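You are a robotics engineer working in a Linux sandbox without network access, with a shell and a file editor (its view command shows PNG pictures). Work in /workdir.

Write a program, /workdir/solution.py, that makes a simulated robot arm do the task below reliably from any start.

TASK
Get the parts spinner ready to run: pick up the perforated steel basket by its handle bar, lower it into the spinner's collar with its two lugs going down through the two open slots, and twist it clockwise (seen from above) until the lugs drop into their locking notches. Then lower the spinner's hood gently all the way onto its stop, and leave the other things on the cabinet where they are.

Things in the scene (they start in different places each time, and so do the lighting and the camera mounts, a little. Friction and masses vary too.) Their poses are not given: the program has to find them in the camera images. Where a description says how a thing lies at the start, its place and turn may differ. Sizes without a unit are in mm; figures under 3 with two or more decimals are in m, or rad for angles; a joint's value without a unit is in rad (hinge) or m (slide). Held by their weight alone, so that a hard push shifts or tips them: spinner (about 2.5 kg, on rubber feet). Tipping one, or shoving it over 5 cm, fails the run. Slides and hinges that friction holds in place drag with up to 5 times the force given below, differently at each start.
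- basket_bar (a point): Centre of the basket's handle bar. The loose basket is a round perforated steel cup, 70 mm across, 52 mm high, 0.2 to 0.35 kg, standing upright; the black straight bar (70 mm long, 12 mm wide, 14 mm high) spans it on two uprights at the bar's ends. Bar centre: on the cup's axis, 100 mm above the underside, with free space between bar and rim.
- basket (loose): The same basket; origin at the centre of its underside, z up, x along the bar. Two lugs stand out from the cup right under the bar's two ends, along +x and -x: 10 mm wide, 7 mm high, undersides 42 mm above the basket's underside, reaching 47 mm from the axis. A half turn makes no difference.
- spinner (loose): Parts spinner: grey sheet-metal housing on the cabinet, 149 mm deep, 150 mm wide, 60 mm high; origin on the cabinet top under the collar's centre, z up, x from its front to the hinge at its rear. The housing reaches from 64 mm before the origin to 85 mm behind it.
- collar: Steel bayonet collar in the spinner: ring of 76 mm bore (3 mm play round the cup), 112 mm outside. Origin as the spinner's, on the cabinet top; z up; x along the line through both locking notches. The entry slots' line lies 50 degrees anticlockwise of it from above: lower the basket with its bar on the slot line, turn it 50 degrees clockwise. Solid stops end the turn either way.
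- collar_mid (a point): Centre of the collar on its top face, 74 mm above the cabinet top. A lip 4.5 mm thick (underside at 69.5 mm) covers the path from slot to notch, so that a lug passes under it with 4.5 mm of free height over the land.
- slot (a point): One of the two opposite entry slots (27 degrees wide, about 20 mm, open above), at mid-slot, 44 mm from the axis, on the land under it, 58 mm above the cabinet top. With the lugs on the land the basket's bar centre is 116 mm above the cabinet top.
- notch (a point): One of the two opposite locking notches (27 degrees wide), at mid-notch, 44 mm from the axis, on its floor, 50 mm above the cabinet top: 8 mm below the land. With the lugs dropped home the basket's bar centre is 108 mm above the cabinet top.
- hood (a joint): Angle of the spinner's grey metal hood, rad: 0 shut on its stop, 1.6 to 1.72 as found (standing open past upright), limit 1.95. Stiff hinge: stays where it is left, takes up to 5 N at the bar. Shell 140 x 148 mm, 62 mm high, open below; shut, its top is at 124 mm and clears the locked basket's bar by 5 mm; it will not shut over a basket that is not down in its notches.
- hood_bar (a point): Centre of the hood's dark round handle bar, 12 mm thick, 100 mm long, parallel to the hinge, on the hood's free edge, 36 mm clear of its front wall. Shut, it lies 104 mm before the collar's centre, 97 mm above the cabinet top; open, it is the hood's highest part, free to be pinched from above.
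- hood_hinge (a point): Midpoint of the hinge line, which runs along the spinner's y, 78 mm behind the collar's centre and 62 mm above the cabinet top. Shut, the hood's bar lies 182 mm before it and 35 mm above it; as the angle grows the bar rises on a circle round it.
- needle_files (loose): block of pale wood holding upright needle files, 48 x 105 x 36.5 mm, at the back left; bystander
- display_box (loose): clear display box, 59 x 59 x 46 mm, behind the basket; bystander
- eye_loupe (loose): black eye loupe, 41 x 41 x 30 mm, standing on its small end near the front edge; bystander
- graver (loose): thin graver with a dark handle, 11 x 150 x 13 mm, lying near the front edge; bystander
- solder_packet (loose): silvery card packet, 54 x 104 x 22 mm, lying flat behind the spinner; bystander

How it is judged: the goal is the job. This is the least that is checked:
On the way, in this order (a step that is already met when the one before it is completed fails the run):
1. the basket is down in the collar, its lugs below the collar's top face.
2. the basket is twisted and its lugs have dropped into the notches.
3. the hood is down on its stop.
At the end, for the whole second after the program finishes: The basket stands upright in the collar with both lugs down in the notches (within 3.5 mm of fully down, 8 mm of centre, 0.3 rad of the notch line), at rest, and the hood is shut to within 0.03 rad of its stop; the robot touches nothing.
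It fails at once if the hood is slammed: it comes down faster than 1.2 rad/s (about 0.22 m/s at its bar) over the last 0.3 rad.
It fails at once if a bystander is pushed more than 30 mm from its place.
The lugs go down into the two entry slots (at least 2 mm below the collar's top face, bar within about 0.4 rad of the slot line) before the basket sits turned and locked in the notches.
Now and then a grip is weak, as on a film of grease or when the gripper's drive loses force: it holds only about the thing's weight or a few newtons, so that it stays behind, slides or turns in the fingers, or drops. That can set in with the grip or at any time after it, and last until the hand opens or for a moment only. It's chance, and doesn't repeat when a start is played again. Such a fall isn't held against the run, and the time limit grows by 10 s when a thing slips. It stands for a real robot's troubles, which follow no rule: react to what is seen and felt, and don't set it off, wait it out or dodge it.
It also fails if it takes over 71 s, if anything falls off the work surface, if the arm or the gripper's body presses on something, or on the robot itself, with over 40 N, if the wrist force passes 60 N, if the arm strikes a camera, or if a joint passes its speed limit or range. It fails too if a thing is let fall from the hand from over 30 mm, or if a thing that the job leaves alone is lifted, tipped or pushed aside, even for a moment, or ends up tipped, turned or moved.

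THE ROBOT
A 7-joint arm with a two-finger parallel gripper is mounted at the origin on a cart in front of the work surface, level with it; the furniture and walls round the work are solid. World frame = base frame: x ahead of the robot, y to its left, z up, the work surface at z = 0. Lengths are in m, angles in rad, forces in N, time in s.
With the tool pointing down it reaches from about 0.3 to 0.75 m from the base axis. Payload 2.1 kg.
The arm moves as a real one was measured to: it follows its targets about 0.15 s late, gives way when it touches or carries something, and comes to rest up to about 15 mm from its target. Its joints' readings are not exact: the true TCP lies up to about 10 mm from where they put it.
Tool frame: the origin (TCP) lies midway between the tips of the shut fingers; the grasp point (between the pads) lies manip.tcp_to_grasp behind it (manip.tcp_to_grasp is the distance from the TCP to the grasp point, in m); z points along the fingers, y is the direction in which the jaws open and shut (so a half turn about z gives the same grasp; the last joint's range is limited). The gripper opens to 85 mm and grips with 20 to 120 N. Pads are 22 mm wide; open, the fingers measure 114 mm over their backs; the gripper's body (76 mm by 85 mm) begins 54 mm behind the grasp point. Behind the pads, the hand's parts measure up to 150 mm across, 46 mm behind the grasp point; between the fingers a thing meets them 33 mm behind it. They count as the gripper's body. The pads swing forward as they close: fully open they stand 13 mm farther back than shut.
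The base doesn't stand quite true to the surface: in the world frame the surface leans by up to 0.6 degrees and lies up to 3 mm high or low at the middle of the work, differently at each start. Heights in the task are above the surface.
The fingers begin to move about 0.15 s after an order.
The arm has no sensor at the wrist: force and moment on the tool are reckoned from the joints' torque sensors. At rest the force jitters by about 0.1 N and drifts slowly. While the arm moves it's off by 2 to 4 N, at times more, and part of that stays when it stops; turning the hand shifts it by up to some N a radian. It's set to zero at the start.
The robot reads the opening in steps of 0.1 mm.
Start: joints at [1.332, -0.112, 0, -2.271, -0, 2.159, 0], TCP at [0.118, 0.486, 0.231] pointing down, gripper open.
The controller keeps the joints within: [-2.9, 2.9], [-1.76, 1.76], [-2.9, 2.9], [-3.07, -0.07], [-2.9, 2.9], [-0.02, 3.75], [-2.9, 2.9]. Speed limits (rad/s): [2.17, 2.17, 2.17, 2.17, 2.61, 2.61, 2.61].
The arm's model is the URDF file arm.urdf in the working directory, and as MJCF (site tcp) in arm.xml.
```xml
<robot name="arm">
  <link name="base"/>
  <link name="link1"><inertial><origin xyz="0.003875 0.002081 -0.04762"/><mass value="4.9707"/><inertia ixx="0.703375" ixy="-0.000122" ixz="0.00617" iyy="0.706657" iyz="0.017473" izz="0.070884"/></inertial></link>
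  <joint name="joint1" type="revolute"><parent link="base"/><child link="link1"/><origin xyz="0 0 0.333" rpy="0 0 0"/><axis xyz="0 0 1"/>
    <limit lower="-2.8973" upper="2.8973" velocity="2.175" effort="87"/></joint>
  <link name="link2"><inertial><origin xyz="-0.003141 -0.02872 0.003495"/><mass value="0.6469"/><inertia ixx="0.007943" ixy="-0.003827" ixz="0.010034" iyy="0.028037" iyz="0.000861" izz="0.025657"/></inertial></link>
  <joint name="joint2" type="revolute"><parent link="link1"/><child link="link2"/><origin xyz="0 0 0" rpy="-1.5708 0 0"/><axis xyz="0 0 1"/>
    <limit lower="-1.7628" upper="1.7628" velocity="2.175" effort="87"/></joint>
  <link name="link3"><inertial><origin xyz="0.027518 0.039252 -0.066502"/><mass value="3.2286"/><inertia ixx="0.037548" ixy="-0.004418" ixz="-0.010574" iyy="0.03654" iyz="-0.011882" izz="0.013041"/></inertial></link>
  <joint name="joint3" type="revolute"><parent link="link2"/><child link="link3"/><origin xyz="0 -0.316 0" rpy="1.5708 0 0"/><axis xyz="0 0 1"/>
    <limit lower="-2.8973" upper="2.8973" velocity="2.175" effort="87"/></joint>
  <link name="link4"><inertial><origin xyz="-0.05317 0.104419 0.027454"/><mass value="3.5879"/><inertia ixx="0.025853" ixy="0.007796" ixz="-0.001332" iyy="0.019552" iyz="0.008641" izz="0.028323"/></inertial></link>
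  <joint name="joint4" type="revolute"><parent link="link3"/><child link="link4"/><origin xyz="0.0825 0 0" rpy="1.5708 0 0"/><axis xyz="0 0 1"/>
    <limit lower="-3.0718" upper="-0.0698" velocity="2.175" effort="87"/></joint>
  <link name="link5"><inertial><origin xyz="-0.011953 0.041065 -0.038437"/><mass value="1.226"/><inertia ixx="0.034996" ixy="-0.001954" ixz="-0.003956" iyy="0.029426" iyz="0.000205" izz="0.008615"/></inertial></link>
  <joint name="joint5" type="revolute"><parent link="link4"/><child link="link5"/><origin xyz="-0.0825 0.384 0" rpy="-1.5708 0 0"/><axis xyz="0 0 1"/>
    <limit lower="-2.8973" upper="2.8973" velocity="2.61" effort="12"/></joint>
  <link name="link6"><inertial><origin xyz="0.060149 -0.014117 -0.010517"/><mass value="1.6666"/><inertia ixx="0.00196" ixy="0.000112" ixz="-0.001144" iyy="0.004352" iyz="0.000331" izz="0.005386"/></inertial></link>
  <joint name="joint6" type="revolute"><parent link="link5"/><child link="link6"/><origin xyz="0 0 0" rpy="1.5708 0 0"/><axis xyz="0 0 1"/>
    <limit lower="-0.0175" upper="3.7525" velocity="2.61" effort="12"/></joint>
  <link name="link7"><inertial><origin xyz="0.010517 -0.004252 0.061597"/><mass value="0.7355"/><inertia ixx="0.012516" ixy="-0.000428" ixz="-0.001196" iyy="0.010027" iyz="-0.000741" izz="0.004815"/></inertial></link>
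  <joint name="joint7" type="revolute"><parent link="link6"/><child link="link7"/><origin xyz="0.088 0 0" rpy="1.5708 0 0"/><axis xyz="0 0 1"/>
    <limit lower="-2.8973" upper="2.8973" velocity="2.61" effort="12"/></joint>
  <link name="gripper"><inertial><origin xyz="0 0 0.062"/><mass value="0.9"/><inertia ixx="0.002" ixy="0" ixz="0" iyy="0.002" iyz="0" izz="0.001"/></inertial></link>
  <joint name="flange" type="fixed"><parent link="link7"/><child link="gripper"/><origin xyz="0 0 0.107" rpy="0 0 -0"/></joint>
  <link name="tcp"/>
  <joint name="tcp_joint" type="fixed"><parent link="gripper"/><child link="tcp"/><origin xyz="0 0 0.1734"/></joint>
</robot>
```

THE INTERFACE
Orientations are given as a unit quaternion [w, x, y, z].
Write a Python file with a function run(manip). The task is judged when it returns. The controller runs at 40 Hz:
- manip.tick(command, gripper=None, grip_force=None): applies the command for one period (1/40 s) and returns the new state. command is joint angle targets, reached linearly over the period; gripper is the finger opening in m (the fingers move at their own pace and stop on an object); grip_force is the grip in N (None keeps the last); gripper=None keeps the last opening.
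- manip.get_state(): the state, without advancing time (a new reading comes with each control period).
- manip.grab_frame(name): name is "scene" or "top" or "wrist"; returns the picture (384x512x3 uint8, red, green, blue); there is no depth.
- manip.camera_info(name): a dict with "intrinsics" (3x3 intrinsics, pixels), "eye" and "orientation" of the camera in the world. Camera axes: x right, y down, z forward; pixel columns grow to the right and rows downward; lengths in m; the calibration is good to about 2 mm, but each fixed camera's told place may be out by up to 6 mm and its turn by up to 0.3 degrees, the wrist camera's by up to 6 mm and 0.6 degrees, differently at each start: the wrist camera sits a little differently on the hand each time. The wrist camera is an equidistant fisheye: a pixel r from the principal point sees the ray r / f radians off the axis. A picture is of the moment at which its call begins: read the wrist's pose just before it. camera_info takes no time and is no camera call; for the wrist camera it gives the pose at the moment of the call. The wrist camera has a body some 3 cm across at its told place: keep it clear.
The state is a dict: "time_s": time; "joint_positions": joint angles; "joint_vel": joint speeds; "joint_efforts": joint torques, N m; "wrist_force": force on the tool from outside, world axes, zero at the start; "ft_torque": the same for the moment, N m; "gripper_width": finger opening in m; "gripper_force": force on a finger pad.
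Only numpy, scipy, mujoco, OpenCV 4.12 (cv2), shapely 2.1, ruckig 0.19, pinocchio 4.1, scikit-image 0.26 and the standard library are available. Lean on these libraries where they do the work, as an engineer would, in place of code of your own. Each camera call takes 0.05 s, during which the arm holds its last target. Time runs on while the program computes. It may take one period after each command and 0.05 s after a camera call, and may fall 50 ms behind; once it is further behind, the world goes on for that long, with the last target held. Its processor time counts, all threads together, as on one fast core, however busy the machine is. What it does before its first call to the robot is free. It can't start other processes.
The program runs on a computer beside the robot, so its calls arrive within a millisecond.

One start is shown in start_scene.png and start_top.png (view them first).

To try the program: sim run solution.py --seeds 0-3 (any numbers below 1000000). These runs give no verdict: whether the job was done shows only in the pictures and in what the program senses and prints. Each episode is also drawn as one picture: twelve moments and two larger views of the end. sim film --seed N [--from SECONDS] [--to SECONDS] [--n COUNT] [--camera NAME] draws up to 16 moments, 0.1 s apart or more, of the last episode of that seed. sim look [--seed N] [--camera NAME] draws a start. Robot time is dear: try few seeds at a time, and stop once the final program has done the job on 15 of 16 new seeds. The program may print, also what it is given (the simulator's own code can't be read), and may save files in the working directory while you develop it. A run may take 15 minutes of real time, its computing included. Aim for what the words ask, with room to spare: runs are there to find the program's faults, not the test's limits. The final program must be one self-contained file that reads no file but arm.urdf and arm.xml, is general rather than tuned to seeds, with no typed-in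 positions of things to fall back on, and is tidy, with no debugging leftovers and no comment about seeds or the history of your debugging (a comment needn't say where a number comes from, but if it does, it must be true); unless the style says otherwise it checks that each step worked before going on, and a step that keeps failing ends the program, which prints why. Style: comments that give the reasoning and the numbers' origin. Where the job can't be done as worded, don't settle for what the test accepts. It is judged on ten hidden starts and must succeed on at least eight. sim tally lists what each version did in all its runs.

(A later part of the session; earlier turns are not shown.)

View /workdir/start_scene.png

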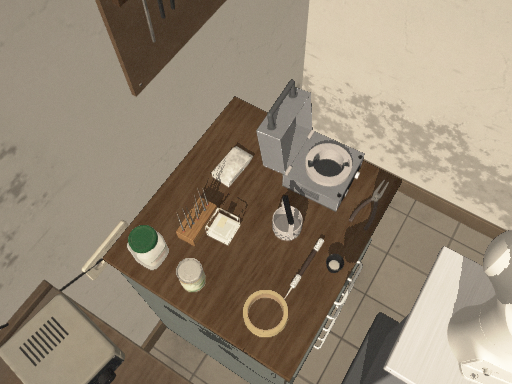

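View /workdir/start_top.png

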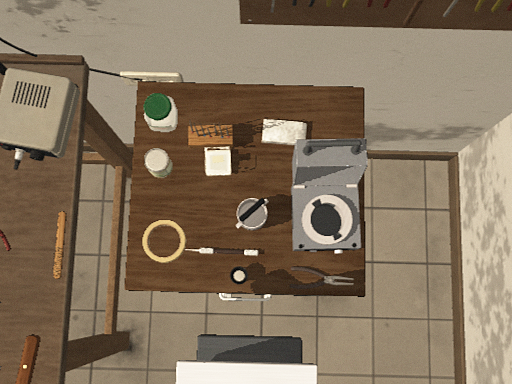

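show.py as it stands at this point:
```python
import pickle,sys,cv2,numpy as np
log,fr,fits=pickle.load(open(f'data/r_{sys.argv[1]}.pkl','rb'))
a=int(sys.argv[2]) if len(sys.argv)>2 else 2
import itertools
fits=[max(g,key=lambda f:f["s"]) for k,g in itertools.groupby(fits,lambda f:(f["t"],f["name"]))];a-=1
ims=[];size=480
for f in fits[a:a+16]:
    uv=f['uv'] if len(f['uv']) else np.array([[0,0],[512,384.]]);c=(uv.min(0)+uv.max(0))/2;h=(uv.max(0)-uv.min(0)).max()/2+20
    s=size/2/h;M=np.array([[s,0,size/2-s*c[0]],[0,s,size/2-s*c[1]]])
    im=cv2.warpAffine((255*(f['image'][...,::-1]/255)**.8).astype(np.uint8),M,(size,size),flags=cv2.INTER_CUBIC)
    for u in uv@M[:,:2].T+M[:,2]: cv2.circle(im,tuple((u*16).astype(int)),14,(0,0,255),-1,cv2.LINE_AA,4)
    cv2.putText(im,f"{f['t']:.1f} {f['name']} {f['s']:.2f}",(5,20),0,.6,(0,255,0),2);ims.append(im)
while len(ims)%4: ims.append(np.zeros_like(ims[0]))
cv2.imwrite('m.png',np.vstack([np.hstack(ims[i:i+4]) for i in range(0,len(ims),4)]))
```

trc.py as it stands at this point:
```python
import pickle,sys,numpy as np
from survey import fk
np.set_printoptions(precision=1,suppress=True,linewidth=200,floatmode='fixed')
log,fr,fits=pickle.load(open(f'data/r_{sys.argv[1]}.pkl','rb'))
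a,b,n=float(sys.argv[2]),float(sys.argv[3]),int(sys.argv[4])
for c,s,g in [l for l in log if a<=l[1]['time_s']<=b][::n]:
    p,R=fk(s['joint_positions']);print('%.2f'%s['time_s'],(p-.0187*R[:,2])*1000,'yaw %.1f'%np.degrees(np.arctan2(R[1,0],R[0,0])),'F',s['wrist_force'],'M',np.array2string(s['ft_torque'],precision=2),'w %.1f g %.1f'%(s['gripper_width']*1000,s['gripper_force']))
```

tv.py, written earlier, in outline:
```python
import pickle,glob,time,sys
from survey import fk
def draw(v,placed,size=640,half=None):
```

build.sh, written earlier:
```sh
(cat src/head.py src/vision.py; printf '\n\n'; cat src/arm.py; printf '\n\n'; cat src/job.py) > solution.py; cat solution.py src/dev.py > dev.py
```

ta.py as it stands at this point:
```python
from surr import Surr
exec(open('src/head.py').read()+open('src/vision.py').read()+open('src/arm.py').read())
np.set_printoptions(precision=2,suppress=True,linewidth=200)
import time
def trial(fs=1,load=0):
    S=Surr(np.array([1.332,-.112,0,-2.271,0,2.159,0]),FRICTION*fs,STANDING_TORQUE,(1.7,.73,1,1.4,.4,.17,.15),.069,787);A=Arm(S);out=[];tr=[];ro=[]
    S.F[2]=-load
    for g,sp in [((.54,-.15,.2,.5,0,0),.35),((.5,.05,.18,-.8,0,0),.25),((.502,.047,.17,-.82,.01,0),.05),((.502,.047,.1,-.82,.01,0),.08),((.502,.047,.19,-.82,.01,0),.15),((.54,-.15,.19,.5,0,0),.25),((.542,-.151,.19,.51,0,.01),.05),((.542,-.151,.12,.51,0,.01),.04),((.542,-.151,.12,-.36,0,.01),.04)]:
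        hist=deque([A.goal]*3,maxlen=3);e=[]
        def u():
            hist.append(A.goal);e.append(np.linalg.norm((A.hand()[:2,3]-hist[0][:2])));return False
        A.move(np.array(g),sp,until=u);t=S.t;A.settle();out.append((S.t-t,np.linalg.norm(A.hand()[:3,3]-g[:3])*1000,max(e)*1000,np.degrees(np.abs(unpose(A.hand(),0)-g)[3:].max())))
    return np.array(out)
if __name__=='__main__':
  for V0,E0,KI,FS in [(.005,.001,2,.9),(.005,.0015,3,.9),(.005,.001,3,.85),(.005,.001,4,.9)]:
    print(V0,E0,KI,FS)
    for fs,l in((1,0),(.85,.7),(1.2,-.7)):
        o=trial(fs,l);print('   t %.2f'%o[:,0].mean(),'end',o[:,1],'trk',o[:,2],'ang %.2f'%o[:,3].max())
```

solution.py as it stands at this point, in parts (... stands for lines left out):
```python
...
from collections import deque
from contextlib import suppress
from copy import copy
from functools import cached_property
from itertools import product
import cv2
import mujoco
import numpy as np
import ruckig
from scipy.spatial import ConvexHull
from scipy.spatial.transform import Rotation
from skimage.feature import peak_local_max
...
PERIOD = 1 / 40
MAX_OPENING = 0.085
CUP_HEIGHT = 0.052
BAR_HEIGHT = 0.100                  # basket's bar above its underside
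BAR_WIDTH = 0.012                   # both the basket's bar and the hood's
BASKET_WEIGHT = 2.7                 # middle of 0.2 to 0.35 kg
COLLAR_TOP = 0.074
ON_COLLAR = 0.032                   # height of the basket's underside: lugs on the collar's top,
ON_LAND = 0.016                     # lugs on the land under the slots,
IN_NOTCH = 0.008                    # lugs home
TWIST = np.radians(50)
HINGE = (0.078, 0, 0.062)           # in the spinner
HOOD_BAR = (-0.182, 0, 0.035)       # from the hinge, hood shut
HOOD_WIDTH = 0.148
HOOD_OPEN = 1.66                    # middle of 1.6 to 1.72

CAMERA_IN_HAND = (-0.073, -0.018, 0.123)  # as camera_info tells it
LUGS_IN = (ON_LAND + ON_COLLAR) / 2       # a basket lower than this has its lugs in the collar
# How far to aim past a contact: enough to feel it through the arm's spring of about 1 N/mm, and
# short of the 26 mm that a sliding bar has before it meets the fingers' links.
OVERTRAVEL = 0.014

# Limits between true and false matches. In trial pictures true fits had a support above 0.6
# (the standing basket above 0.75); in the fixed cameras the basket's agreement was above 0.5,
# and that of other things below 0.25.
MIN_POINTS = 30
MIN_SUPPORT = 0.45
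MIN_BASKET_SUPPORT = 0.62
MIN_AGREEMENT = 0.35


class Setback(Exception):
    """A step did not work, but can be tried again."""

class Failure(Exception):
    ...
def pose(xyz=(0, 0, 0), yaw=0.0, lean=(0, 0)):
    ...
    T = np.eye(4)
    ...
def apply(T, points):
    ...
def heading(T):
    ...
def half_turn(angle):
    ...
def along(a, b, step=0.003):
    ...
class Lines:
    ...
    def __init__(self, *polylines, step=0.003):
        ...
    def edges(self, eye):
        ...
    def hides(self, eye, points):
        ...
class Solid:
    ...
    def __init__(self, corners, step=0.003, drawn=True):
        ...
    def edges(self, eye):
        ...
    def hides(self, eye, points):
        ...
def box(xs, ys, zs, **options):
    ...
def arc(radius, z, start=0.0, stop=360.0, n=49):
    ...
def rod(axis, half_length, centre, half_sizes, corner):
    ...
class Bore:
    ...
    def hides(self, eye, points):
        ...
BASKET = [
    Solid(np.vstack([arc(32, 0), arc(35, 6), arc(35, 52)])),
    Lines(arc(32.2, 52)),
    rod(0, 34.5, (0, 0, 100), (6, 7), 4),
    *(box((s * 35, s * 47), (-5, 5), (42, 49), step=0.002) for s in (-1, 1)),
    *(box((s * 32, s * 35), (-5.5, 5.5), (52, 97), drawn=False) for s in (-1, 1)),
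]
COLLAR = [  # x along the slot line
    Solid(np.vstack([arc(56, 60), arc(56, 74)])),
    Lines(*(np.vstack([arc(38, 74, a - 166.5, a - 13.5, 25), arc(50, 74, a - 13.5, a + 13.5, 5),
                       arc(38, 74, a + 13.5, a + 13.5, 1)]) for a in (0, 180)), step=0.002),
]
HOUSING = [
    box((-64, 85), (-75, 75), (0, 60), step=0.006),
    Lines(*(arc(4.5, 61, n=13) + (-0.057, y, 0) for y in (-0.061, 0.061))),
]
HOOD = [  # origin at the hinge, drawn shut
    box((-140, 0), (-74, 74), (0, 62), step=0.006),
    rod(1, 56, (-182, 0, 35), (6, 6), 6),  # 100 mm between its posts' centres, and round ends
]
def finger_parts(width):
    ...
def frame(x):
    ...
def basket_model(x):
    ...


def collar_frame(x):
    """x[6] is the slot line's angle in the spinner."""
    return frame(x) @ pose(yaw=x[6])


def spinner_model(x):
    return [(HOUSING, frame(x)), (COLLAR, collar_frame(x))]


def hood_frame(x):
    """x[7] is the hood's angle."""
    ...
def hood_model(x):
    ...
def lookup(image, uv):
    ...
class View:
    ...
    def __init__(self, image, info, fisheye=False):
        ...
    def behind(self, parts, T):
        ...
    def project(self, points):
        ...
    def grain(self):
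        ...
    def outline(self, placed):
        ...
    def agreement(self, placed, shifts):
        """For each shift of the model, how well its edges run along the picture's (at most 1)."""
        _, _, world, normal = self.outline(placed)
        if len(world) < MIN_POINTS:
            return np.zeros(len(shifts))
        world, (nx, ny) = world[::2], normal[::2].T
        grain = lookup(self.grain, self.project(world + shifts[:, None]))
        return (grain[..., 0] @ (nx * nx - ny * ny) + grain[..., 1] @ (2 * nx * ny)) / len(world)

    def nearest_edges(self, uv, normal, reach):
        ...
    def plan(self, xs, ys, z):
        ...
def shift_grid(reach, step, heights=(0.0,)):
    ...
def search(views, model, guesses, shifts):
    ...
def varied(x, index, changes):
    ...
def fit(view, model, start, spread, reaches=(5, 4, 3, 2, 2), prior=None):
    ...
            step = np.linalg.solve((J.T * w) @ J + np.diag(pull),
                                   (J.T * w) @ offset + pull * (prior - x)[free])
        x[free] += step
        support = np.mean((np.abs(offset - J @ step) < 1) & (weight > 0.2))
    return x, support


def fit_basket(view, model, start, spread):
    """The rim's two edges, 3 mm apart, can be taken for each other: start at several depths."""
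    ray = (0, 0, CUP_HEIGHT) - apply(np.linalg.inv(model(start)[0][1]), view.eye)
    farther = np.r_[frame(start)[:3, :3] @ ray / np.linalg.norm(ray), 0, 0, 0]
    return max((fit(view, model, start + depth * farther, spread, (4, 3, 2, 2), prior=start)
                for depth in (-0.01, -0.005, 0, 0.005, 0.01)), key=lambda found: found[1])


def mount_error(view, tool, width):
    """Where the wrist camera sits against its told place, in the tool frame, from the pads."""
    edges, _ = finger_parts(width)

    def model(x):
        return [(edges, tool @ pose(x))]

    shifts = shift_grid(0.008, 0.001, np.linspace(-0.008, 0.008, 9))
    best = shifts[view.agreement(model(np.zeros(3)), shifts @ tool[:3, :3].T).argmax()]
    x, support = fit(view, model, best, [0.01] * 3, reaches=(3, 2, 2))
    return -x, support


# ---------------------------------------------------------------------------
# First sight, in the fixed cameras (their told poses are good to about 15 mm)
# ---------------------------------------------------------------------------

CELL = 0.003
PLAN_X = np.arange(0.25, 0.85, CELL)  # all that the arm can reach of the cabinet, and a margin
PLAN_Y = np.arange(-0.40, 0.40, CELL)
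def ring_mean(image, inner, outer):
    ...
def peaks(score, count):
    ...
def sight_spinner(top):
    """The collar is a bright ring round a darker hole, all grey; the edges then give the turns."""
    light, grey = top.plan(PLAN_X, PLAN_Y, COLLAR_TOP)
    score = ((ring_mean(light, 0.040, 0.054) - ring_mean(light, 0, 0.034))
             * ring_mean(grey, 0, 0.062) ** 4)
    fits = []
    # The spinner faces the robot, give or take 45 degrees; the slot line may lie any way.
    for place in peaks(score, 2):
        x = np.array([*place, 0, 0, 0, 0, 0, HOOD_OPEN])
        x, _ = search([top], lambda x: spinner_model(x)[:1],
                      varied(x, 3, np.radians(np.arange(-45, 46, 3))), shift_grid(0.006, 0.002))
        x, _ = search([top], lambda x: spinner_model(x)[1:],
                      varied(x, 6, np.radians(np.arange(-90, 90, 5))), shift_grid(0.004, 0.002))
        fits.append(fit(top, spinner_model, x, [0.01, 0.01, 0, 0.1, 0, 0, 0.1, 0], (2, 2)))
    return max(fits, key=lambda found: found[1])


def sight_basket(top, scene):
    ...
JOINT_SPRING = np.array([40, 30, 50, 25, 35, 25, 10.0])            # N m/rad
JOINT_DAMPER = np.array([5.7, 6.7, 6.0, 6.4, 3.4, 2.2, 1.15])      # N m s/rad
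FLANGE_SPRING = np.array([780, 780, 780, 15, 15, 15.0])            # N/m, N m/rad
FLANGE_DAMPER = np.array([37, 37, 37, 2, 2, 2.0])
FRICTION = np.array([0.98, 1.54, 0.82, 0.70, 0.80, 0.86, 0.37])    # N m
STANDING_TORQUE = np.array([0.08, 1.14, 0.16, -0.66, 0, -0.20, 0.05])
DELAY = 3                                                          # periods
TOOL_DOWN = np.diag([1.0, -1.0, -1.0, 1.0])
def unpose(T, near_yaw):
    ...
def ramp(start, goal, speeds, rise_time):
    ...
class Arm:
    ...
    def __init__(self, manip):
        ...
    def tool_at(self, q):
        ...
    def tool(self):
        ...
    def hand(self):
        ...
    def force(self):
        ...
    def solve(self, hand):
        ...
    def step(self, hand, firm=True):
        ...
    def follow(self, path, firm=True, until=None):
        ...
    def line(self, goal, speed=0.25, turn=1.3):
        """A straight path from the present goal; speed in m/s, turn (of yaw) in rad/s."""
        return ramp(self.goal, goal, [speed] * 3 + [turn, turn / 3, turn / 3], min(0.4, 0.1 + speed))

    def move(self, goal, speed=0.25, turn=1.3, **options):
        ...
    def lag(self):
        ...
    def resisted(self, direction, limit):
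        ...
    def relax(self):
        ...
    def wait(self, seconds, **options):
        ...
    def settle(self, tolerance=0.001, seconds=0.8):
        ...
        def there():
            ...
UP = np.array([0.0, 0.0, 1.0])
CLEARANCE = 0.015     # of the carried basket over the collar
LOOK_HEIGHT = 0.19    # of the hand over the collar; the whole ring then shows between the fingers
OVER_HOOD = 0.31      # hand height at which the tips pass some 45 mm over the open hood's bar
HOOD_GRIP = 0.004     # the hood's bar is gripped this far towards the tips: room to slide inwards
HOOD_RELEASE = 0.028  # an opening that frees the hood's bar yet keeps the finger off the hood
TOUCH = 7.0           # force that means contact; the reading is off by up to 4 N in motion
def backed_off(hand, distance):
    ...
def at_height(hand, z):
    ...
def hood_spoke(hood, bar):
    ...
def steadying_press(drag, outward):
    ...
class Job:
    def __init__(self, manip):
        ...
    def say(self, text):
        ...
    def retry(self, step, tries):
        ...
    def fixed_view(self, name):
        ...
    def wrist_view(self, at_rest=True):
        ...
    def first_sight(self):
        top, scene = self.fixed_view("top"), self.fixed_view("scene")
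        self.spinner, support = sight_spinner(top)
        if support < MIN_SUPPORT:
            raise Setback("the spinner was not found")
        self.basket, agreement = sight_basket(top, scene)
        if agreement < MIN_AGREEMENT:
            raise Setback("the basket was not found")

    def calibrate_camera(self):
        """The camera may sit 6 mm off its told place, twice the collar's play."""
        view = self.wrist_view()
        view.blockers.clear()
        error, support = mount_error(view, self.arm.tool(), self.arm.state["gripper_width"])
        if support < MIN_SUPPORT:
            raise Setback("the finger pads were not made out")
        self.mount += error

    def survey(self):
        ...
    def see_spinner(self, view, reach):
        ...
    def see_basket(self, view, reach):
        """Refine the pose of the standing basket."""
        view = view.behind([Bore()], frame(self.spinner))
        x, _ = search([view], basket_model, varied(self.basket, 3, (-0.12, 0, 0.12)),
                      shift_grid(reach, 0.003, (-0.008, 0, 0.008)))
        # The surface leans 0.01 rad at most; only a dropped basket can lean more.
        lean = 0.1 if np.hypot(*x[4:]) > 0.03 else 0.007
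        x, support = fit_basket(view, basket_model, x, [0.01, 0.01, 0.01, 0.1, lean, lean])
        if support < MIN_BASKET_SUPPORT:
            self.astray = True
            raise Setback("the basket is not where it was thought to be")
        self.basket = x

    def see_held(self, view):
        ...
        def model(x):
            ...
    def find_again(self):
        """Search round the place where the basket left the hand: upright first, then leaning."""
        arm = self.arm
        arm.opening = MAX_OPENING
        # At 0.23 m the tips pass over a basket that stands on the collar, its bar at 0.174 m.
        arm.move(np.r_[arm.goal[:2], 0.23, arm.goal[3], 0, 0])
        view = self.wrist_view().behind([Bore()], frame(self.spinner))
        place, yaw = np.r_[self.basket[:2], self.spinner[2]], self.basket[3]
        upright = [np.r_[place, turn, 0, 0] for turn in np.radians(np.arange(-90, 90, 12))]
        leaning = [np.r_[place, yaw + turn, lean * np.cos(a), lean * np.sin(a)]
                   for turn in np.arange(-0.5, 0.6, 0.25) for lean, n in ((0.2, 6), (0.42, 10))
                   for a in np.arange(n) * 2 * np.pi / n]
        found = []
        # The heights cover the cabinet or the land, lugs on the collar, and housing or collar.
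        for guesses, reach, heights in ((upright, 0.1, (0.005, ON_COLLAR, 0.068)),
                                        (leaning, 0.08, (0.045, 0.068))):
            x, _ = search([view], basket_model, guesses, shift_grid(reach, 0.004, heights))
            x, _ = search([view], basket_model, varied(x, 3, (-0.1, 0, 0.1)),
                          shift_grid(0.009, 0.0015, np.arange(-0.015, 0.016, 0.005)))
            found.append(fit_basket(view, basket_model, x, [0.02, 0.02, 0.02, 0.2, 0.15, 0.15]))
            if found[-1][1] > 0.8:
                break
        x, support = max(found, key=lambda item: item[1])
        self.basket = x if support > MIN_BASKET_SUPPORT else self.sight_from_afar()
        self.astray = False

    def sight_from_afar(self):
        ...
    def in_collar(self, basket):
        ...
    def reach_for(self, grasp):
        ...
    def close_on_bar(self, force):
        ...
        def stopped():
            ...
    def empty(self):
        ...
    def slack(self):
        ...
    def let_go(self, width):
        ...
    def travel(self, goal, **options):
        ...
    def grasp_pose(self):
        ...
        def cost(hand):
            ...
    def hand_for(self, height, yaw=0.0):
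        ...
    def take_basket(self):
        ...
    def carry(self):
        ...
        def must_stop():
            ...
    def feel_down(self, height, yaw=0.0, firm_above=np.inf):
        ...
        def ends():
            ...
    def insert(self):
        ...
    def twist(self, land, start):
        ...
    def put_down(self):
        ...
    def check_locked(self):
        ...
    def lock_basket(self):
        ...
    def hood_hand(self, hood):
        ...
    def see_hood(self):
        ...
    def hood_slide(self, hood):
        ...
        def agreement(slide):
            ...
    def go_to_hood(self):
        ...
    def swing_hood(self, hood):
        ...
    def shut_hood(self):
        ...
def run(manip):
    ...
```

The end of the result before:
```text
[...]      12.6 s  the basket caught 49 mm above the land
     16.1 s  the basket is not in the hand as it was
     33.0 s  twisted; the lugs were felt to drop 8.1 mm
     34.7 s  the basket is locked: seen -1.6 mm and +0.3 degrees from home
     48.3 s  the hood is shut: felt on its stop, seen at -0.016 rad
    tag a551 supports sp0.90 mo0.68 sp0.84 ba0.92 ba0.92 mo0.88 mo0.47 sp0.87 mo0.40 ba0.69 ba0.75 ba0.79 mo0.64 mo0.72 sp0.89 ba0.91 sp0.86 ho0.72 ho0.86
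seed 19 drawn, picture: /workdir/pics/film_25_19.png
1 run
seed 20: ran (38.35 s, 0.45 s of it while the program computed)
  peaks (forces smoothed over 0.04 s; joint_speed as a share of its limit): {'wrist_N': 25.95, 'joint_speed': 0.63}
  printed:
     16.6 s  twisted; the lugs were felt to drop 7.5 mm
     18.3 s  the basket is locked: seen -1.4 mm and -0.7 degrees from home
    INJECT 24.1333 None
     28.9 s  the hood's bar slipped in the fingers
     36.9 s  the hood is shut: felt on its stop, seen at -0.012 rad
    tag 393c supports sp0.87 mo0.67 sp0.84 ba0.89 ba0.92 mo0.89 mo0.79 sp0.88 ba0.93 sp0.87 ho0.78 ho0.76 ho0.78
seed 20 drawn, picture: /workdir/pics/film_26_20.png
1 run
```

```bash
cd /workdir; python show.py a551 6; python trc.py a551 9.2 26 8;  python trc.py 393c 22.5 29 6
```

View /workdir/m.png

```text
9.22 [505.3 -75.8 192.0] yaw 11.4 F [ 0.6  2.1 -4.9] M [-0.13 -0.05 -0.19] w 11.0 g 58.5
9.42 [ 505.1 -115.0  192.4] yaw 20.7 F [ 2.2  1.2 -2.9] M [-0.23 -0.06 -0.20] w 19.4 g 0.0
9.62 [ 505.5 -125.2  194.1] yaw 23.1 F [ 0.9  2.4 -0.2] M [-0.24  0.06 -0.21] w 20.0 g 0.4
9.82 [ 505.1 -125.3  193.8] yaw 23.1 F [1.6 1.4 0.7] M [-0.45 -0.01 -0.21] w 14.1 g 0.7
10.02 [ 505.1 -125.8  193.8] yaw 23.1 F [2.3 0.3 1.8] M [-0.51  0.04 -0.17] w 9.5 g 58.5
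10.22 [ 505.1 -125.8  193.8] yaw 23.2 F [2.5 0.1 1.5] M [-0.52 -0.03 -0.16] w 9.5 g 58.5
10.42 [ 505.1 -125.8  193.8] yaw 23.4 F [ 2.1 -0.3  1.1] M [-0.50 -0.08 -0.11] w 9.5 g 58.5
10.67 [ 504.9 -125.8  194.0] yaw 23.4 F [ 2.2  0.2 -0.1] M [-0.49 -0.19 -0.15] w 9.5 g 58.4
10.87 [ 503.8 -124.7  197.0] yaw 23.4 F [ 0.9  1.9 -6.5] M [-0.01 -0.12 -0.16] w 9.5 g 58.3
11.07 [ 506.0 -123.2  204.8] yaw 23.1 F [ 1.7  0.2 -4.6] M [-0.02 -0.07 -0.03] w 9.5 g 58.3
11.27 [ 506.9 -123.5  208.4] yaw 23.0 F [ 0.3  0.1 -5.2] M [-0.07 -0.10 -0.01] w 9.5 g 58.3
11.47 [ 506.3 -123.5  210.2] yaw 22.9 F [ 1.5  1.4 -4.8] M [-0.07 -0.06 -0.12] w 9.5 g 58.3
11.67 [ 505.9 -123.7  209.8] yaw 22.9 F [ 2.0  1.0 -4.6] M [-0.07 -0.00 -0.09] w 9.5 g 58.3
11.87 [ 506.3 -123.8  209.7] yaw 22.9 F [ 1.9  1.0 -4.0] M [-0.07  0.03 -0.09] w 9.5 g 58.3
12.07 [ 506.2 -123.8  207.4] yaw 22.9 F [ 1.4  1.5 -2.2] M [-0.06  0.14 -0.12] w 9.5 g 58.3
12.27 [ 505.8 -123.8  199.7] yaw 22.9 F [ 1.8  0.7 -3.1] M [-0.06  0.12 -0.07] w 9.5 g 58.3
12.47 [ 507.4 -124.7  194.2] yaw 22.8 F [ 1.8 -0.1 -0.6] M [-0.31  0.10 -0.06] w 9.5 g 58.9
12.67 [ 508.0 -126.1  193.3] yaw 22.7 F [ 0.4 -0.9  4.2] M [-0.41  0.38 -0.03] w 9.5 g 59.8
12.87 [ 508.0 -126.7  193.4] yaw 22.6 F [0.5 0.6 0.0] M [-0.18  0.12 -0.08] w 9.5 g 58.9
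13.07 [ 508.0 -126.9  193.6] yaw 22.6 F [ 0.4  1.6 -2.9] M [-0.09  0.11 -0.15] w 9.5 g 58.5
13.27 [ 508.0 -126.9  193.6] yaw 22.6 F [ 0.7  1.6 -3.1] M [-0.09  0.18 -0.14] w 9.5 g 58.5
13.47 [ 507.8 -126.8  200.6] yaw 22.6 F [ 1.4  1.5 -6.0] M [-0.09 -0.05 -0.13] w 9.5 g 58.4
13.67 [ 507.4 -125.9  215.2] yaw 22.7 F [-0.5  0.5 -4.8] M [-0.01 -0.15 -0.02] w 9.5 g 58.4
13.87 [ 507.1 -125.7  217.3] yaw 22.7 F [-0.2  0.7 -5.0] M [-0.07 -0.09 -0.07] w 9.5 g 58.4
14.12 [ 506.8 -124.9  216.8] yaw 22.8 F [ 0.1  0.8 -4.3] M [-0.02 -0.12 -0.04] w 9.5 g 58.4
14.32 [ 505.7 -124.7  207.4] yaw 22.8 F [ 1.8  1.4 -2.1] M [-0.06  0.20 -0.12] w 9.5 g 58.4
14.52 [ 505.8 -124.6  194.8] yaw 22.8 F [ 0.6 -0.3 -1.7] M [-0.20  0.08 -0.00] w 9.5 g 58.6
14.72 [ 508.0 -126.2  193.7] yaw 22.7 F [-0.4 -0.4  0.1] M [-0.21 -0.21  0.02] w 9.5 g 58.7
14.92 [ 507.4 -126.8  193.4] yaw 22.6 F [ 0.4 -0.2 -3.1] M [-0.22 -0.16 -0.05] w 9.5 g 58.6
15.12 [ 507.4 -126.8  193.4] yaw 22.6 F [ 0.4 -0.1 -3.4] M [-0.24 -0.17 -0.06] w 9.5 g 58.6
15.32 [ 507.4 -126.8  193.4] yaw 22.6 F [ 0.5 -0.1 -2.0] M [-0.18  0.07 -0.05] w 26.5 g 0.3
15.52 [ 507.4 -126.8  193.4] yaw 22.6 F [ 1.1  0.3 -2.1] M [-0.05  0.01 -0.02] w 50.0 g 0.0
15.72 [ 508.2 -126.0  196.1] yaw 22.7 F [ 0.3  0.6 -3.5] M [-0.03 -0.06 -0.03] w 50.0 g 0.0
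15.92 [ 508.6 -125.2  215.0] yaw 22.8 F [ 1.4  1.0 -2.1] M [-0.04 -0.07 -0.07] w 50.0 g 0.0
16.12 [ 507.7 -125.5  224.5] yaw 22.8 F [ 1.0  1.8 -3.3] M [-0.07 -0.18 -0.14] w 50.0 g 0.0
16.32 [ 507.2 -125.9  225.0] yaw 22.7 F [ 0.2  0.7 -1.9] M [-0.01  0.01 -0.04] w 59.5 g 0.0
16.52 [ 507.7 -126.5  229.5] yaw 22.6 F [ 0.7  2.2 -2.0] M [-0.06 -0.10 -0.16] w 84.7 g 0.0
20.16 [ 507.8 -126.0  229.5] yaw 22.7 F [ 0.2  2.2 -1.8] M [-0.06 -0.05 -0.16] w 85.0 g 0.0
20.36 [ 505.5 -129.5  228.4] yaw 23.1 F [ 0.9  2.9 -1.9] M [-0.07 -0.06 -0.19] w 60.4 g 0.0
20.56 [ 499.7 -140.9  223.3] yaw 24.2 F [ 2.3  0.9 -1.7] M [-0.20  0.07 -0.06] w 60.0 g 0.0
20.76 [ 493.4 -154.0  217.5] yaw 25.3 F [ 3.1  0.7 -0.9] M [-0.41  0.23 -0.06] w 60.0 g 0.0
20.96 [ 490.3 -162.5  212.9] yaw 25.9 F [ 1.0  1.3 -0.2] M [-0.54  0.30 -0.13] w 60.0 g 0.0
21.16 [ 489.5 -163.3  211.9] yaw 26.0 F [ 1.4  1.0 -0.8] M [-0.47  0.21 -0.07] w 60.0 g 0.0
21.46 [ 489.1 -163.7  211.8] yaw 25.9 F [ 1.9  0.3 -0.6] M [-0.51  0.16 -0.07] w 57.6 g 0.0
21.66 [ 487.8 -159.9  199.0] yaw 26.8 F [ 1.8 -0.6 -1.3] M [-0.46  0.17  0.04] w 40.0 g 0.0
21.86 [ 486.5 -155.2  180.4] yaw 28.1 F [ 2.2  0.9 -3.1] M [-0.52  0.18 -0.05] w 40.0 g 0.0
22.06 [ 486.9 -155.0  179.6] yaw 28.3 F [ 2.5 -0.5 -1.8] M [-0.48  0.17  0.06] w 40.0 g 0.0
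22.31 [ 486.9 -154.9  179.5] yaw 28.2 F [ 2.2 -0.4 -1.5] M [-0.48  0.14  0.04] w 40.0 g 0.0
22.51 [ 487.0 -151.5  167.3] yaw 27.9 F [ 0.5 -0.4 -1.5] M [-0.49  0.20  0.04] w 40.0 g 0.0
22.71 [ 487.2 -147.6  150.1] yaw 27.5 F [ 1.4  0.0 -0.5] M [-0.52  0.38 -0.00] w 40.0 g 0.0
22.91 [ 487.7 -146.1  143.4] yaw 27.4 F [ 1.0  2.5 -0.6] M [-0.51  0.32 -0.19] w 40.0 g 0.0
23.11 [ 487.8 -146.2  143.5] yaw 27.4 F [ 1.3  2.3 -0.6] M [-0.52  0.34 -0.17] w 40.0 g 0.0
23.31 [ 487.8 -146.2  143.5] yaw 27.4 F [ 1.1  2.4 -0.8] M [-0.54  0.31 -0.18] w 19.3 g 0.0
23.51 [ 487.8 -146.2  143.5] yaw 27.4 F [ 1.6  2.7 -0.9] M [-0.48  0.33 -0.20] w 11.2 g 59.0
23.71 [ 488.2 -146.1  145.0] yaw 27.5 F [ 1.1  1.7 -4.9] M [-0.96  0.65 -0.12] w 11.2 g 58.7
23.91 [ 488.6 -146.0  155.1] yaw 27.4 F [ 1.9  0.8 -5.1] M [-0.77  0.35 -0.06] w 11.2 g 58.7
24.11 [ 489.0 -145.8  158.9] yaw 27.4 F [ 0.4  0.9 -5.9] M [-0.76  0.33 -0.04] w 11.2 g 58.7
24.36 [ 488.4 -146.2  158.7] yaw 27.4 F [ 1.2  1.2 -5.7] M [-0.79  0.35 -0.08] w 11.2 g 58.7
24.56 [ 487.6 -146.0  163.2] yaw 27.4 F [ 1.7  0.5 -6.2] M [-0.84  0.44 -0.03] w 11.2 g 58.7
24.76 [ 487.9 -145.8  184.0] yaw 27.4 F [ 1.2  0.4 -3.8] M [-0.74  0.34 -0.04] w 11.2 g 58.7
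24.96 [ 487.6 -145.6  188.9] yaw 27.4 F [ 0.8  0.9 -3.8] M [-0.77  0.52 -0.04] w 11.2 g 58.7
25.16 [ 487.0 -145.2  187.4] yaw 27.3 F [ 0.6  0.9 -3.2] M [-0.83  0.52 -0.11] w 11.2 g 58.7
25.36 [ 490.0 -141.0  187.5] yaw 26.5 F [ 0.9 -0.9 -4.3] M [-0.64  0.36  0.03] w 11.2 g 58.7
25.56 [ 496.0 -134.4  188.2] yaw 25.1 F [-0.5  0.5 -3.3] M [-0.36  0.22 -0.03] w 11.2 g 58.7
25.76 [ 501.0 -129.3  187.5] yaw 23.4 F [ 1.6 -1.6 -3.3] M [-0.10  0.15  0.15] w 11.2 g 58.7
25.96 [ 503.2 -126.5  187.2] yaw 22.5 F [ 0.3  0.8 -4.4] M [-0.01 -0.05 -0.04] w 11.2 g 58.7
22.51 [ 596.9 -187.1  247.6] yaw -89.9 F [ 1.4 -6.3  1.3] M [-0.15  0.70  0.46] w 34.0 g 0.0
22.66 [ 597.5 -187.2  248.2] yaw -89.9 F [ 1.8 -5.8  2.2] M [-0.14  0.62  0.41] w 34.0 g 0.0
22.81 [ 597.5 -187.2  248.2] yaw -89.9 F [ 2.1 -6.0  1.9] M [-0.15  0.63  0.42] w 34.0 g 0.0
22.96 [ 597.5 -187.2  248.2] yaw -89.9 F [ 2.2 -6.1  1.9] M [-0.15  0.62  0.41] w 13.2 g 0.0
23.11 [ 597.4 -187.3  248.1] yaw -89.9 F [-0.6 -5.2  3.7] M [-0.01  1.05  0.39] w 10.8 g 30.4
23.26 [ 596.8 -187.2  248.3] yaw -89.9 F [ 7.2 -6.3 -1.2] M [-0.15 -0.38  0.46] w 10.8 g 29.8
23.41 [ 596.1 -187.2  247.1] yaw -89.9 F [13.1 -5.4 16.8] M [-0.30 -3.33  0.65] w 10.8 g 31.4
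23.56 [ 594.2 -187.1  247.1] yaw -89.9 F [15.3 -5.2 22.6] M [-0.34 -4.32  0.74] w 10.8 g 31.9
23.71 [ 590.2 -187.1  248.0] yaw -89.9 F [15.9 -4.2 22.7] M [-0.32 -4.79  0.66] w 10.8 g 32.1
23.86 [ 585.9 -187.1  249.3] yaw -89.9 F [15.3 -5.0 17.3] M [-0.22 -4.18  0.75] w 10.8 g 31.6
24.01 [ 577.8 -187.1  250.9] yaw -90.0 F [14.1 -4.3 18.9] M [-0.11 -4.26  0.79] w 10.8 g 31.7
24.16 [ 566.9 -187.1  252.7] yaw -90.0 F [13.4 -6.9 17.5] M [-0.32 -3.80  0.96] w 10.8 g 31.3
24.31 [ 555.9 -187.0  253.7] yaw -90.0 F [10.1 -4.8 14.9] M [-0.21 -2.38  0.65] w 13.0 g 5.7
24.46 [ 541.0 -187.5  249.0] yaw -90.0 F [ 7.3 -4.2 11.7] M [-0.07 -1.66  0.57] w 14.0 g 4.5
24.61 [ 530.2 -187.6  248.2] yaw -89.9 F [ 8.3 -3.7  5.9] M [ 0.13 -1.16  0.50] w 14.0 g 3.3
24.81 [ 516.3 -187.6  246.6] yaw -90.0 F [ 6.9 -5.2  7.5] M [-0.01 -1.09  0.62] w 14.0 g 3.2
25.01 [ 505.2 -187.5  244.7] yaw -90.0 F [ 6.9 -5.4  4.6] M [ 0.00 -0.95  0.65] w 14.0 g 2.9
25.21 [ 495.5 -187.5  242.3] yaw -90.0 F [ 8.6 -3.4  6.9] M [ 0.23 -0.96  0.47] w 14.0 g 2.9
25.41 [ 485.5 -187.4  239.1] yaw -90.0 F [ 5.8 -5.3  7.4] M [-0.04 -0.97  0.68] w 14.0 g 2.7
25.61 [ 475.6 -187.4  235.7] yaw -90.1 F [ 7.1 -4.7  5.9] M [ 0.14 -0.88  0.64] w 14.0 g 2.6
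25.81 [ 466.0 -187.4  231.5] yaw -90.1 F [ 6.8 -4.8  6.7] M [ 0.16 -0.77  0.68] w 14.0 g 2.5
26.01 [ 456.8 -187.4  226.8] yaw -90.1 F [ 5.7 -5.2  6.4] M [ 0.11 -0.72  0.77] w 14.0 g 2.3
26.21 [ 447.7 -187.4  221.4] yaw -90.1 F [ 5.3 -5.5  7.8] M [ 0.09 -0.51  0.73] w 14.0 g 2.1
26.41 [ 439.1 -187.4  215.5] yaw -90.2 F [ 6.2 -3.9  7.7] M [ 0.21 -0.54  0.54] w 14.0 g 2.1
26.61 [ 431.0 -187.9  208.1] yaw -90.1 F [ 5.5 -5.0  7.0] M [ 0.07 -0.46  0.62] w 14.0 g 2.0
26.81 [ 423.8 -188.4  200.8] yaw -90.0 F [ 5.7 -5.1  7.1] M [ 0.07 -0.45  0.59] w 14.0 g 2.0
27.01 [ 416.8 -188.8  193.0] yaw -89.9 F [ 5.1 -4.7  6.2] M [ 0.07 -0.46  0.58] w 14.0 g 1.9
27.21 [ 410.6 -189.5  184.5] yaw -89.9 F [ 4.5 -3.5  6.4] M [ 0.19 -0.37  0.47] w 14.0 g 1.8
27.41 [ 405.0 -190.1  175.8] yaw -89.8 F [ 5.0 -4.1  7.2] M [ 0.17 -0.33  0.48] w 14.0 g 1.8
27.56 [ 403.2 -190.7  173.5] yaw -89.9 F [ 3.2 -5.8  1.3] M [-0.05  0.50  0.41] w 16.5 g 0.0
27.71 [ 403.9 -191.5  174.5] yaw -89.9 F [ 3.1 -4.2  0.8] M [0.05 0.45 0.26] w 28.0 g 0.0
27.86 [ 408.1 -192.7  178.5] yaw -89.9 F [ 1.6 -3.9  1.4] M [0.06 0.50 0.27] w 28.0 g 0.0
28.01 [ 408.8 -192.8  179.2] yaw -89.9 F [ 1.4 -5.0  1.1] M [-0.01  0.54  0.38] w 28.0 g 0.0
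28.16 [ 407.1 -191.4  181.1] yaw -89.8 F [ 3.2 -5.6  0.5] M [-0.04  0.47  0.38] w 28.0 g 0.0
28.31 [ 402.7 -188.5  194.3] yaw -89.7 F [ 3.5 -6.7  2.0] M [-0.12  0.54  0.49] w 28.0 g 0.0
28.46 [ 396.4 -185.2  213.8] yaw -89.7 F [ 2.4 -4.1  1.7] M [0.07 0.51 0.28] w 28.0 g 0.0
28.61 [ 390.4 -182.4  230.6] yaw -89.7 F [ 1.9 -5.2  0.6] M [-0.07  0.47  0.40] w 28.0 g 0.0
28.76 [ 386.7 -180.7  242.6] yaw -89.8 F [ 0.8 -6.0  2.3] M [-0.11  0.61  0.48] w 28.0 g 0.0
28.91 [ 386.6 -180.7  244.6] yaw -89.8 F [ 1.9 -4.9  1.3] M [-0.02  0.51  0.37] w 28.0 g 0.0
```

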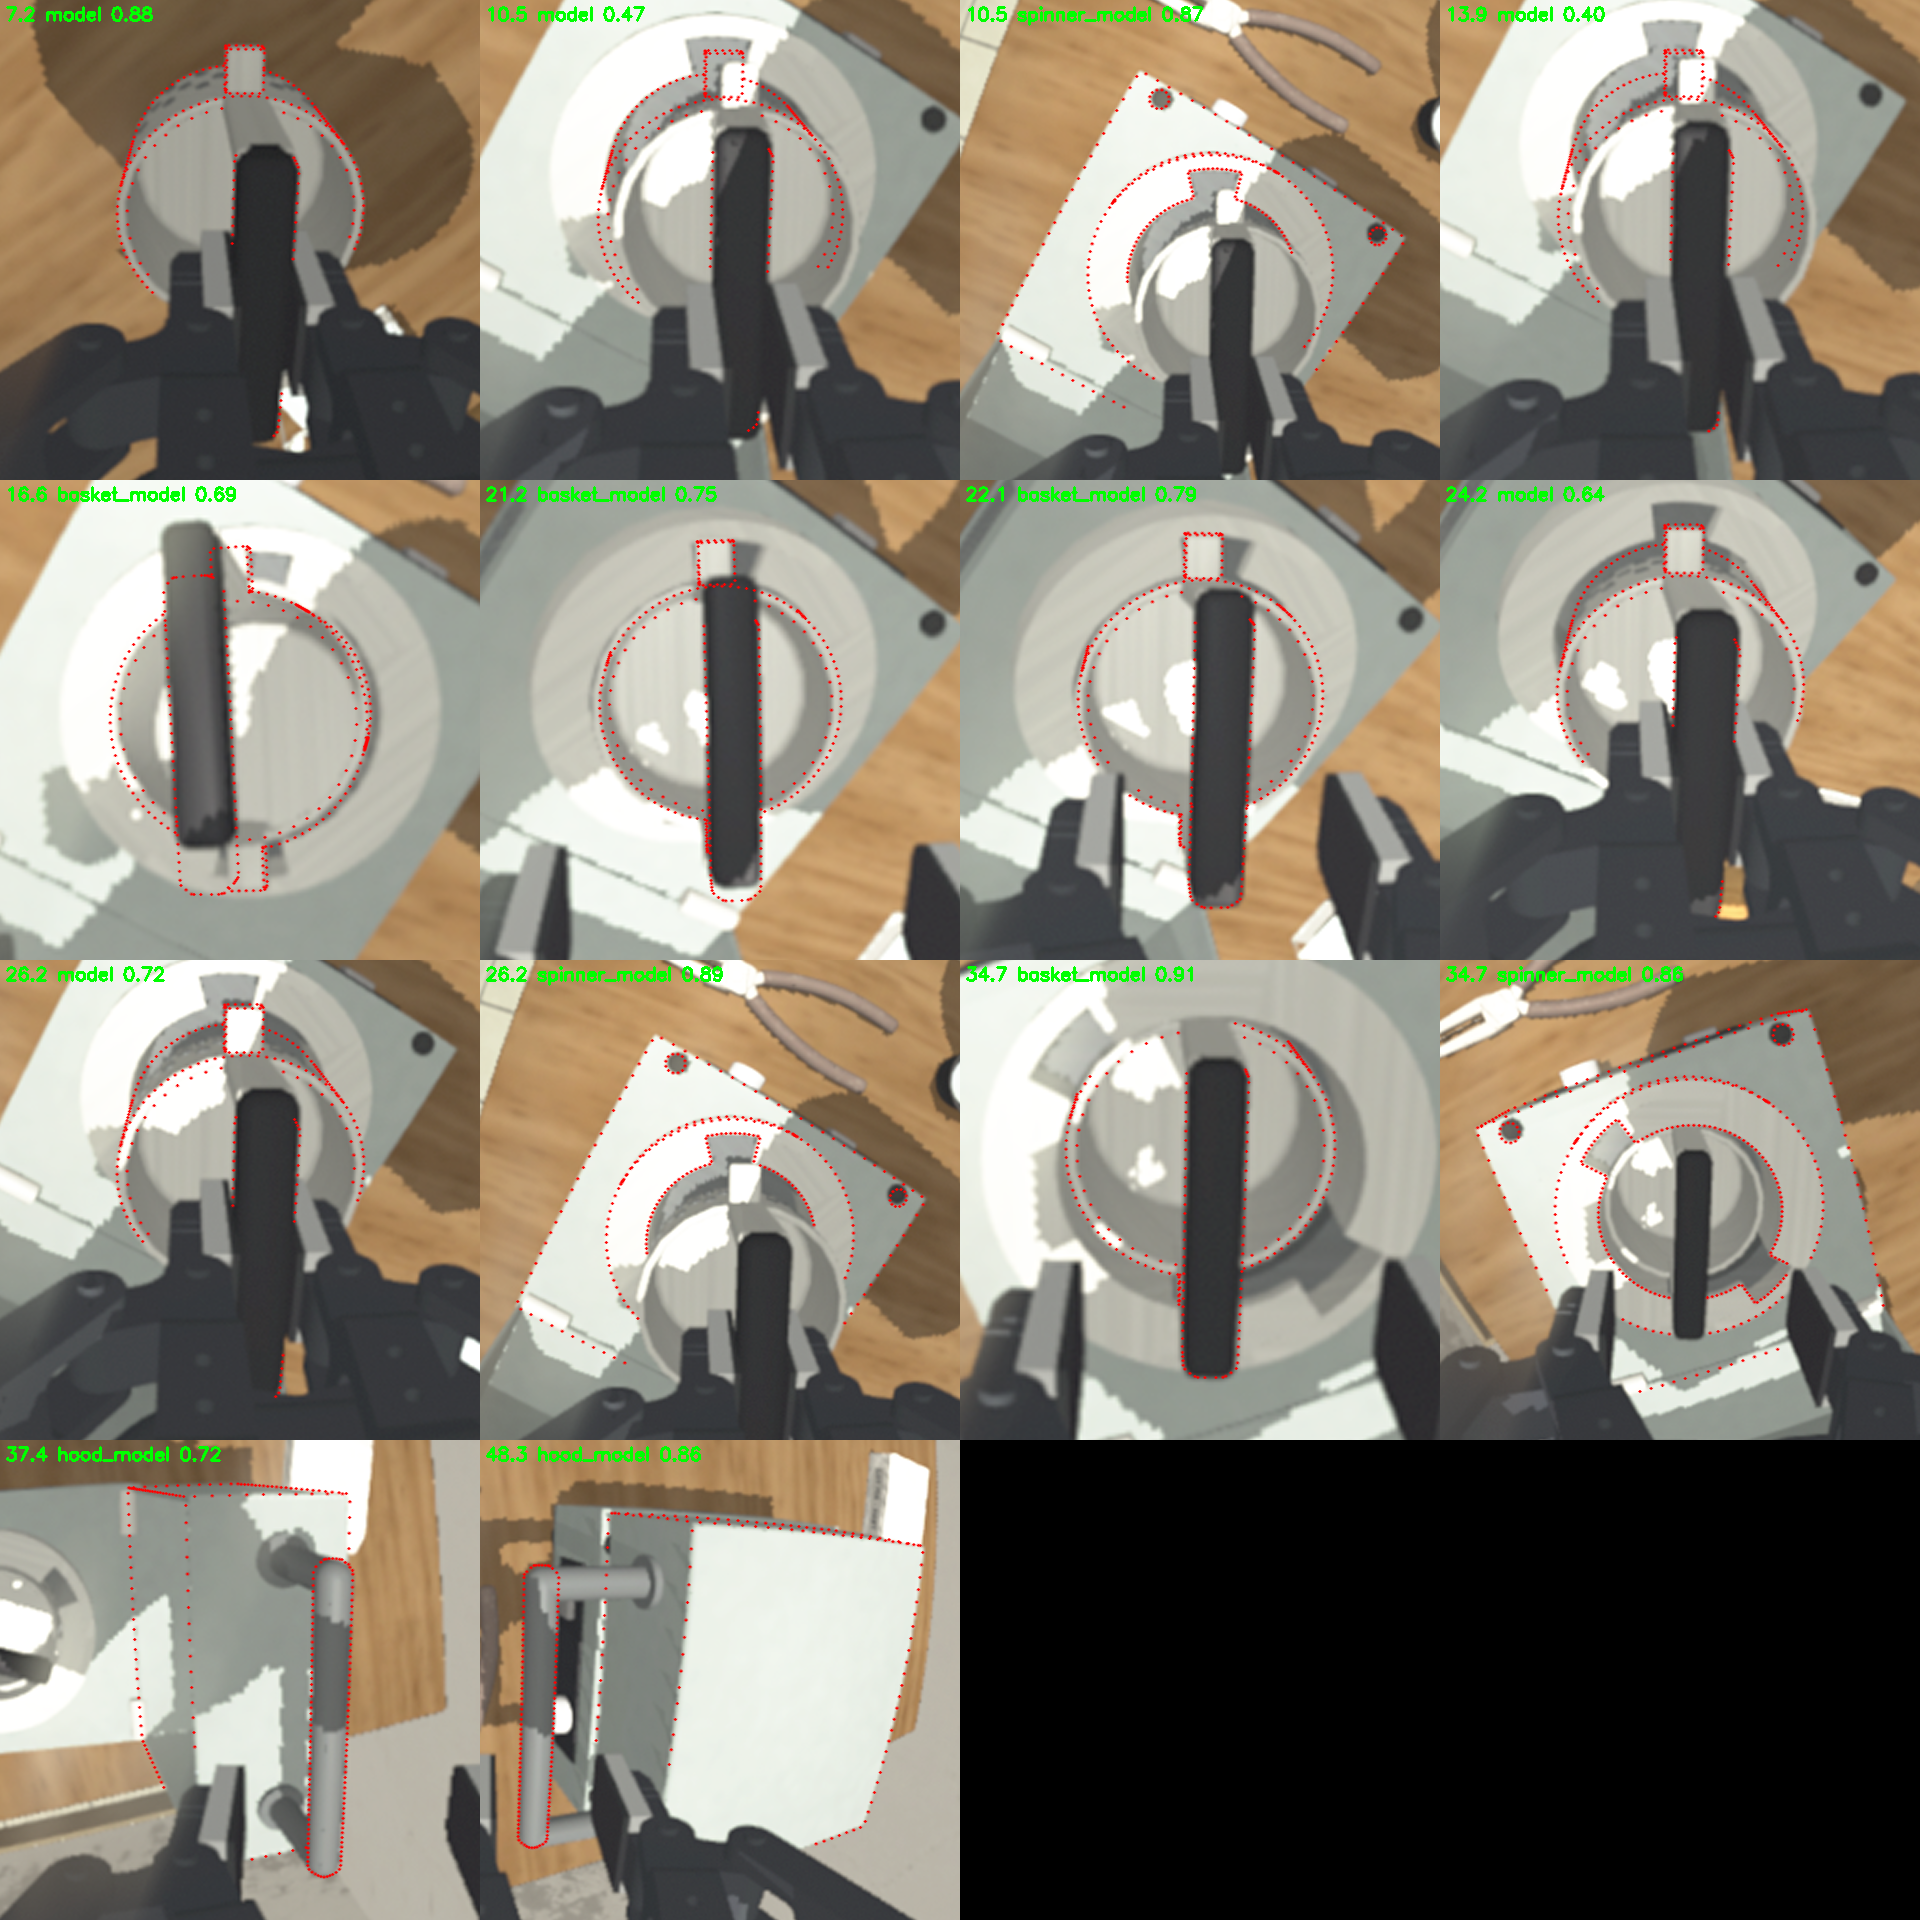

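```bash
cd /workdir; python - <<'E'
def sub(s,a,b):
    assert s.count(a)==1,(s.count(a),a); return s.replace(a,b)
def cut(s,a,b,new):
    i=s.index(a);j=s.index(b,i); return s[:i]+new+s[j:]
s=open('src/vision.py').read()
s=cut(s,"def fit_basket(","def mount_error",'''def fit_basket(view, model, start, spread):
    """The best of several fits, for the basket's outline can be matched in wrong ways.

    The rim's two edges, 3 mm apart, can be taken for each other: start at several depths. If
    the lean is in doubt, the bar can sit wrongly along its length: rock the start about the rim.
    """
    def best(starts):
        return max((fit(view, model, x, spread, (4, 3, 2, 2), prior=start) for x in starts),
                   key=lambda found: found[1])

    ray = (0, 0, CUP_HEIGHT) - apply(np.linalg.inv(model(start)[0][1]), view.eye)
    farther = np.r_[frame(start)[:3, :3] @ ray / np.linalg.norm(ray), 0, 0, 0]
    x, support = best(start + depth * farther for depth in (-0.01, -0.005, 0, 0.005, 0.01))
    if spread[4] > 0.05:
        x, support = best(x + (-CUP_HEIGHT * b, CUP_HEIGHT * a, 0, 0, a, b)
                          for a, b in product((-0.25, -0.1, 0, 0.1, 0.25), repeat=2))
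    return x, support


''')
open('src/vision.py','w').write(s)
s=open('src/job.py').read()
s=sub(s,'''        if support < MIN_SUPPORT:
            raise Setback("the basket is not in the hand''','''        if support < MIN_BASKET_SUPPORT:
            raise Setback("the basket is not in the hand''')
s=sub(s,"self.basket = x if support > MIN_BASKET_SUPPORT else","# The best of so many guesses can fit fairly well by chance, hence the higher limit.\n        self.basket = x if support > MIN_BASKET_SUPPORT + 0.08 else")
open('src/job.py','w').write(s)
s=open('src/head.py').read()
s=cut(s,"# Limits between","MIN_POINTS",'''# Limits between true and false matches. In trial pictures true fits had a support above 0.6,
# and plainly false fits of the basket up to 0.53. In the fixed cameras the basket's agreement
# was above 0.5, and that of other things below 0.25.
''')
s=sub(s,"MIN_BASKET_SUPPORT = 0.62","MIN_BASKET_SUPPORT = 0.56")
open('src/head.py','w').write(s)
s=open('src/arm.py').read()
s=sub(s,"        return ramp(self.goal, goal, [speed] * 3 + [turn, turn / 3, turn / 3], min(0.4, 0.1 + speed))","        speeds = [speed] * 3 + [turn, turn / 3, turn / 3]\n        return ramp(self.goal, goal, speeds, min(0.4, 0.1 + speed))")
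open('src/arm.py','w').write(s)
E
sh build.sh; awk 'length>100' solution.py
cat > tf.py <<'E'
import pickle,time
from tv import draw,wv
exec(open('solution.py').read())
np.set_printoptions(precision=3,suppress=True)
log,fr,fits=pickle.load(open('data/r_a551.pkl','rb'));err=-fits[2]['x'];ims=[]
sp=[f for f in fits if f['name']=='spinner_model'][3]['x']
for t in (16.6,21.2,22.1):
    p=min((p for p in fr if p[0]=='wrist'),key=lambda p:abs(p[2]['time_s']-t));v=wv(p,err)[0].behind([Bore()],frame(sp))
    f=max((f for f in fits if abs(f['t']-t)<.1),key=lambda f:f['s']);t0=time.time()
    x,s=fit_basket(v,basket_model,f['x'],[.02,.02,.02,.2,.15,.15]);print(f['x'],f['s'],x,s,time.time()-t0);ims.append(draw(v,basket_model(x),480))
cv2.imwrite('m.png',np.hstack(ims))
E
OMP_NUM_THREADS=1 python tf.py
```

View /workdir/m.png

```text
[ 0.504 -0.122  0.048  0.468  0.248 -0.09 ] 0.6893203883495146 [ 0.514 -0.117  0.054  0.488  0.364 -0.313] 0.6866666666666666 0.3465902805328369
[ 0.501 -0.118  0.045  0.513  0.265 -0.108] 0.7482014388489209 [ 0.508 -0.116  0.038  0.5    0.268 -0.166] 0.7677165354330708 0.25674962997436523
[ 0.503 -0.119  0.048  0.5    0.273 -0.159] 0.7885304659498208 [ 0.504 -0.119  0.048  0.501  0.27  -0.162] 0.8 0.26731252670288086
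```

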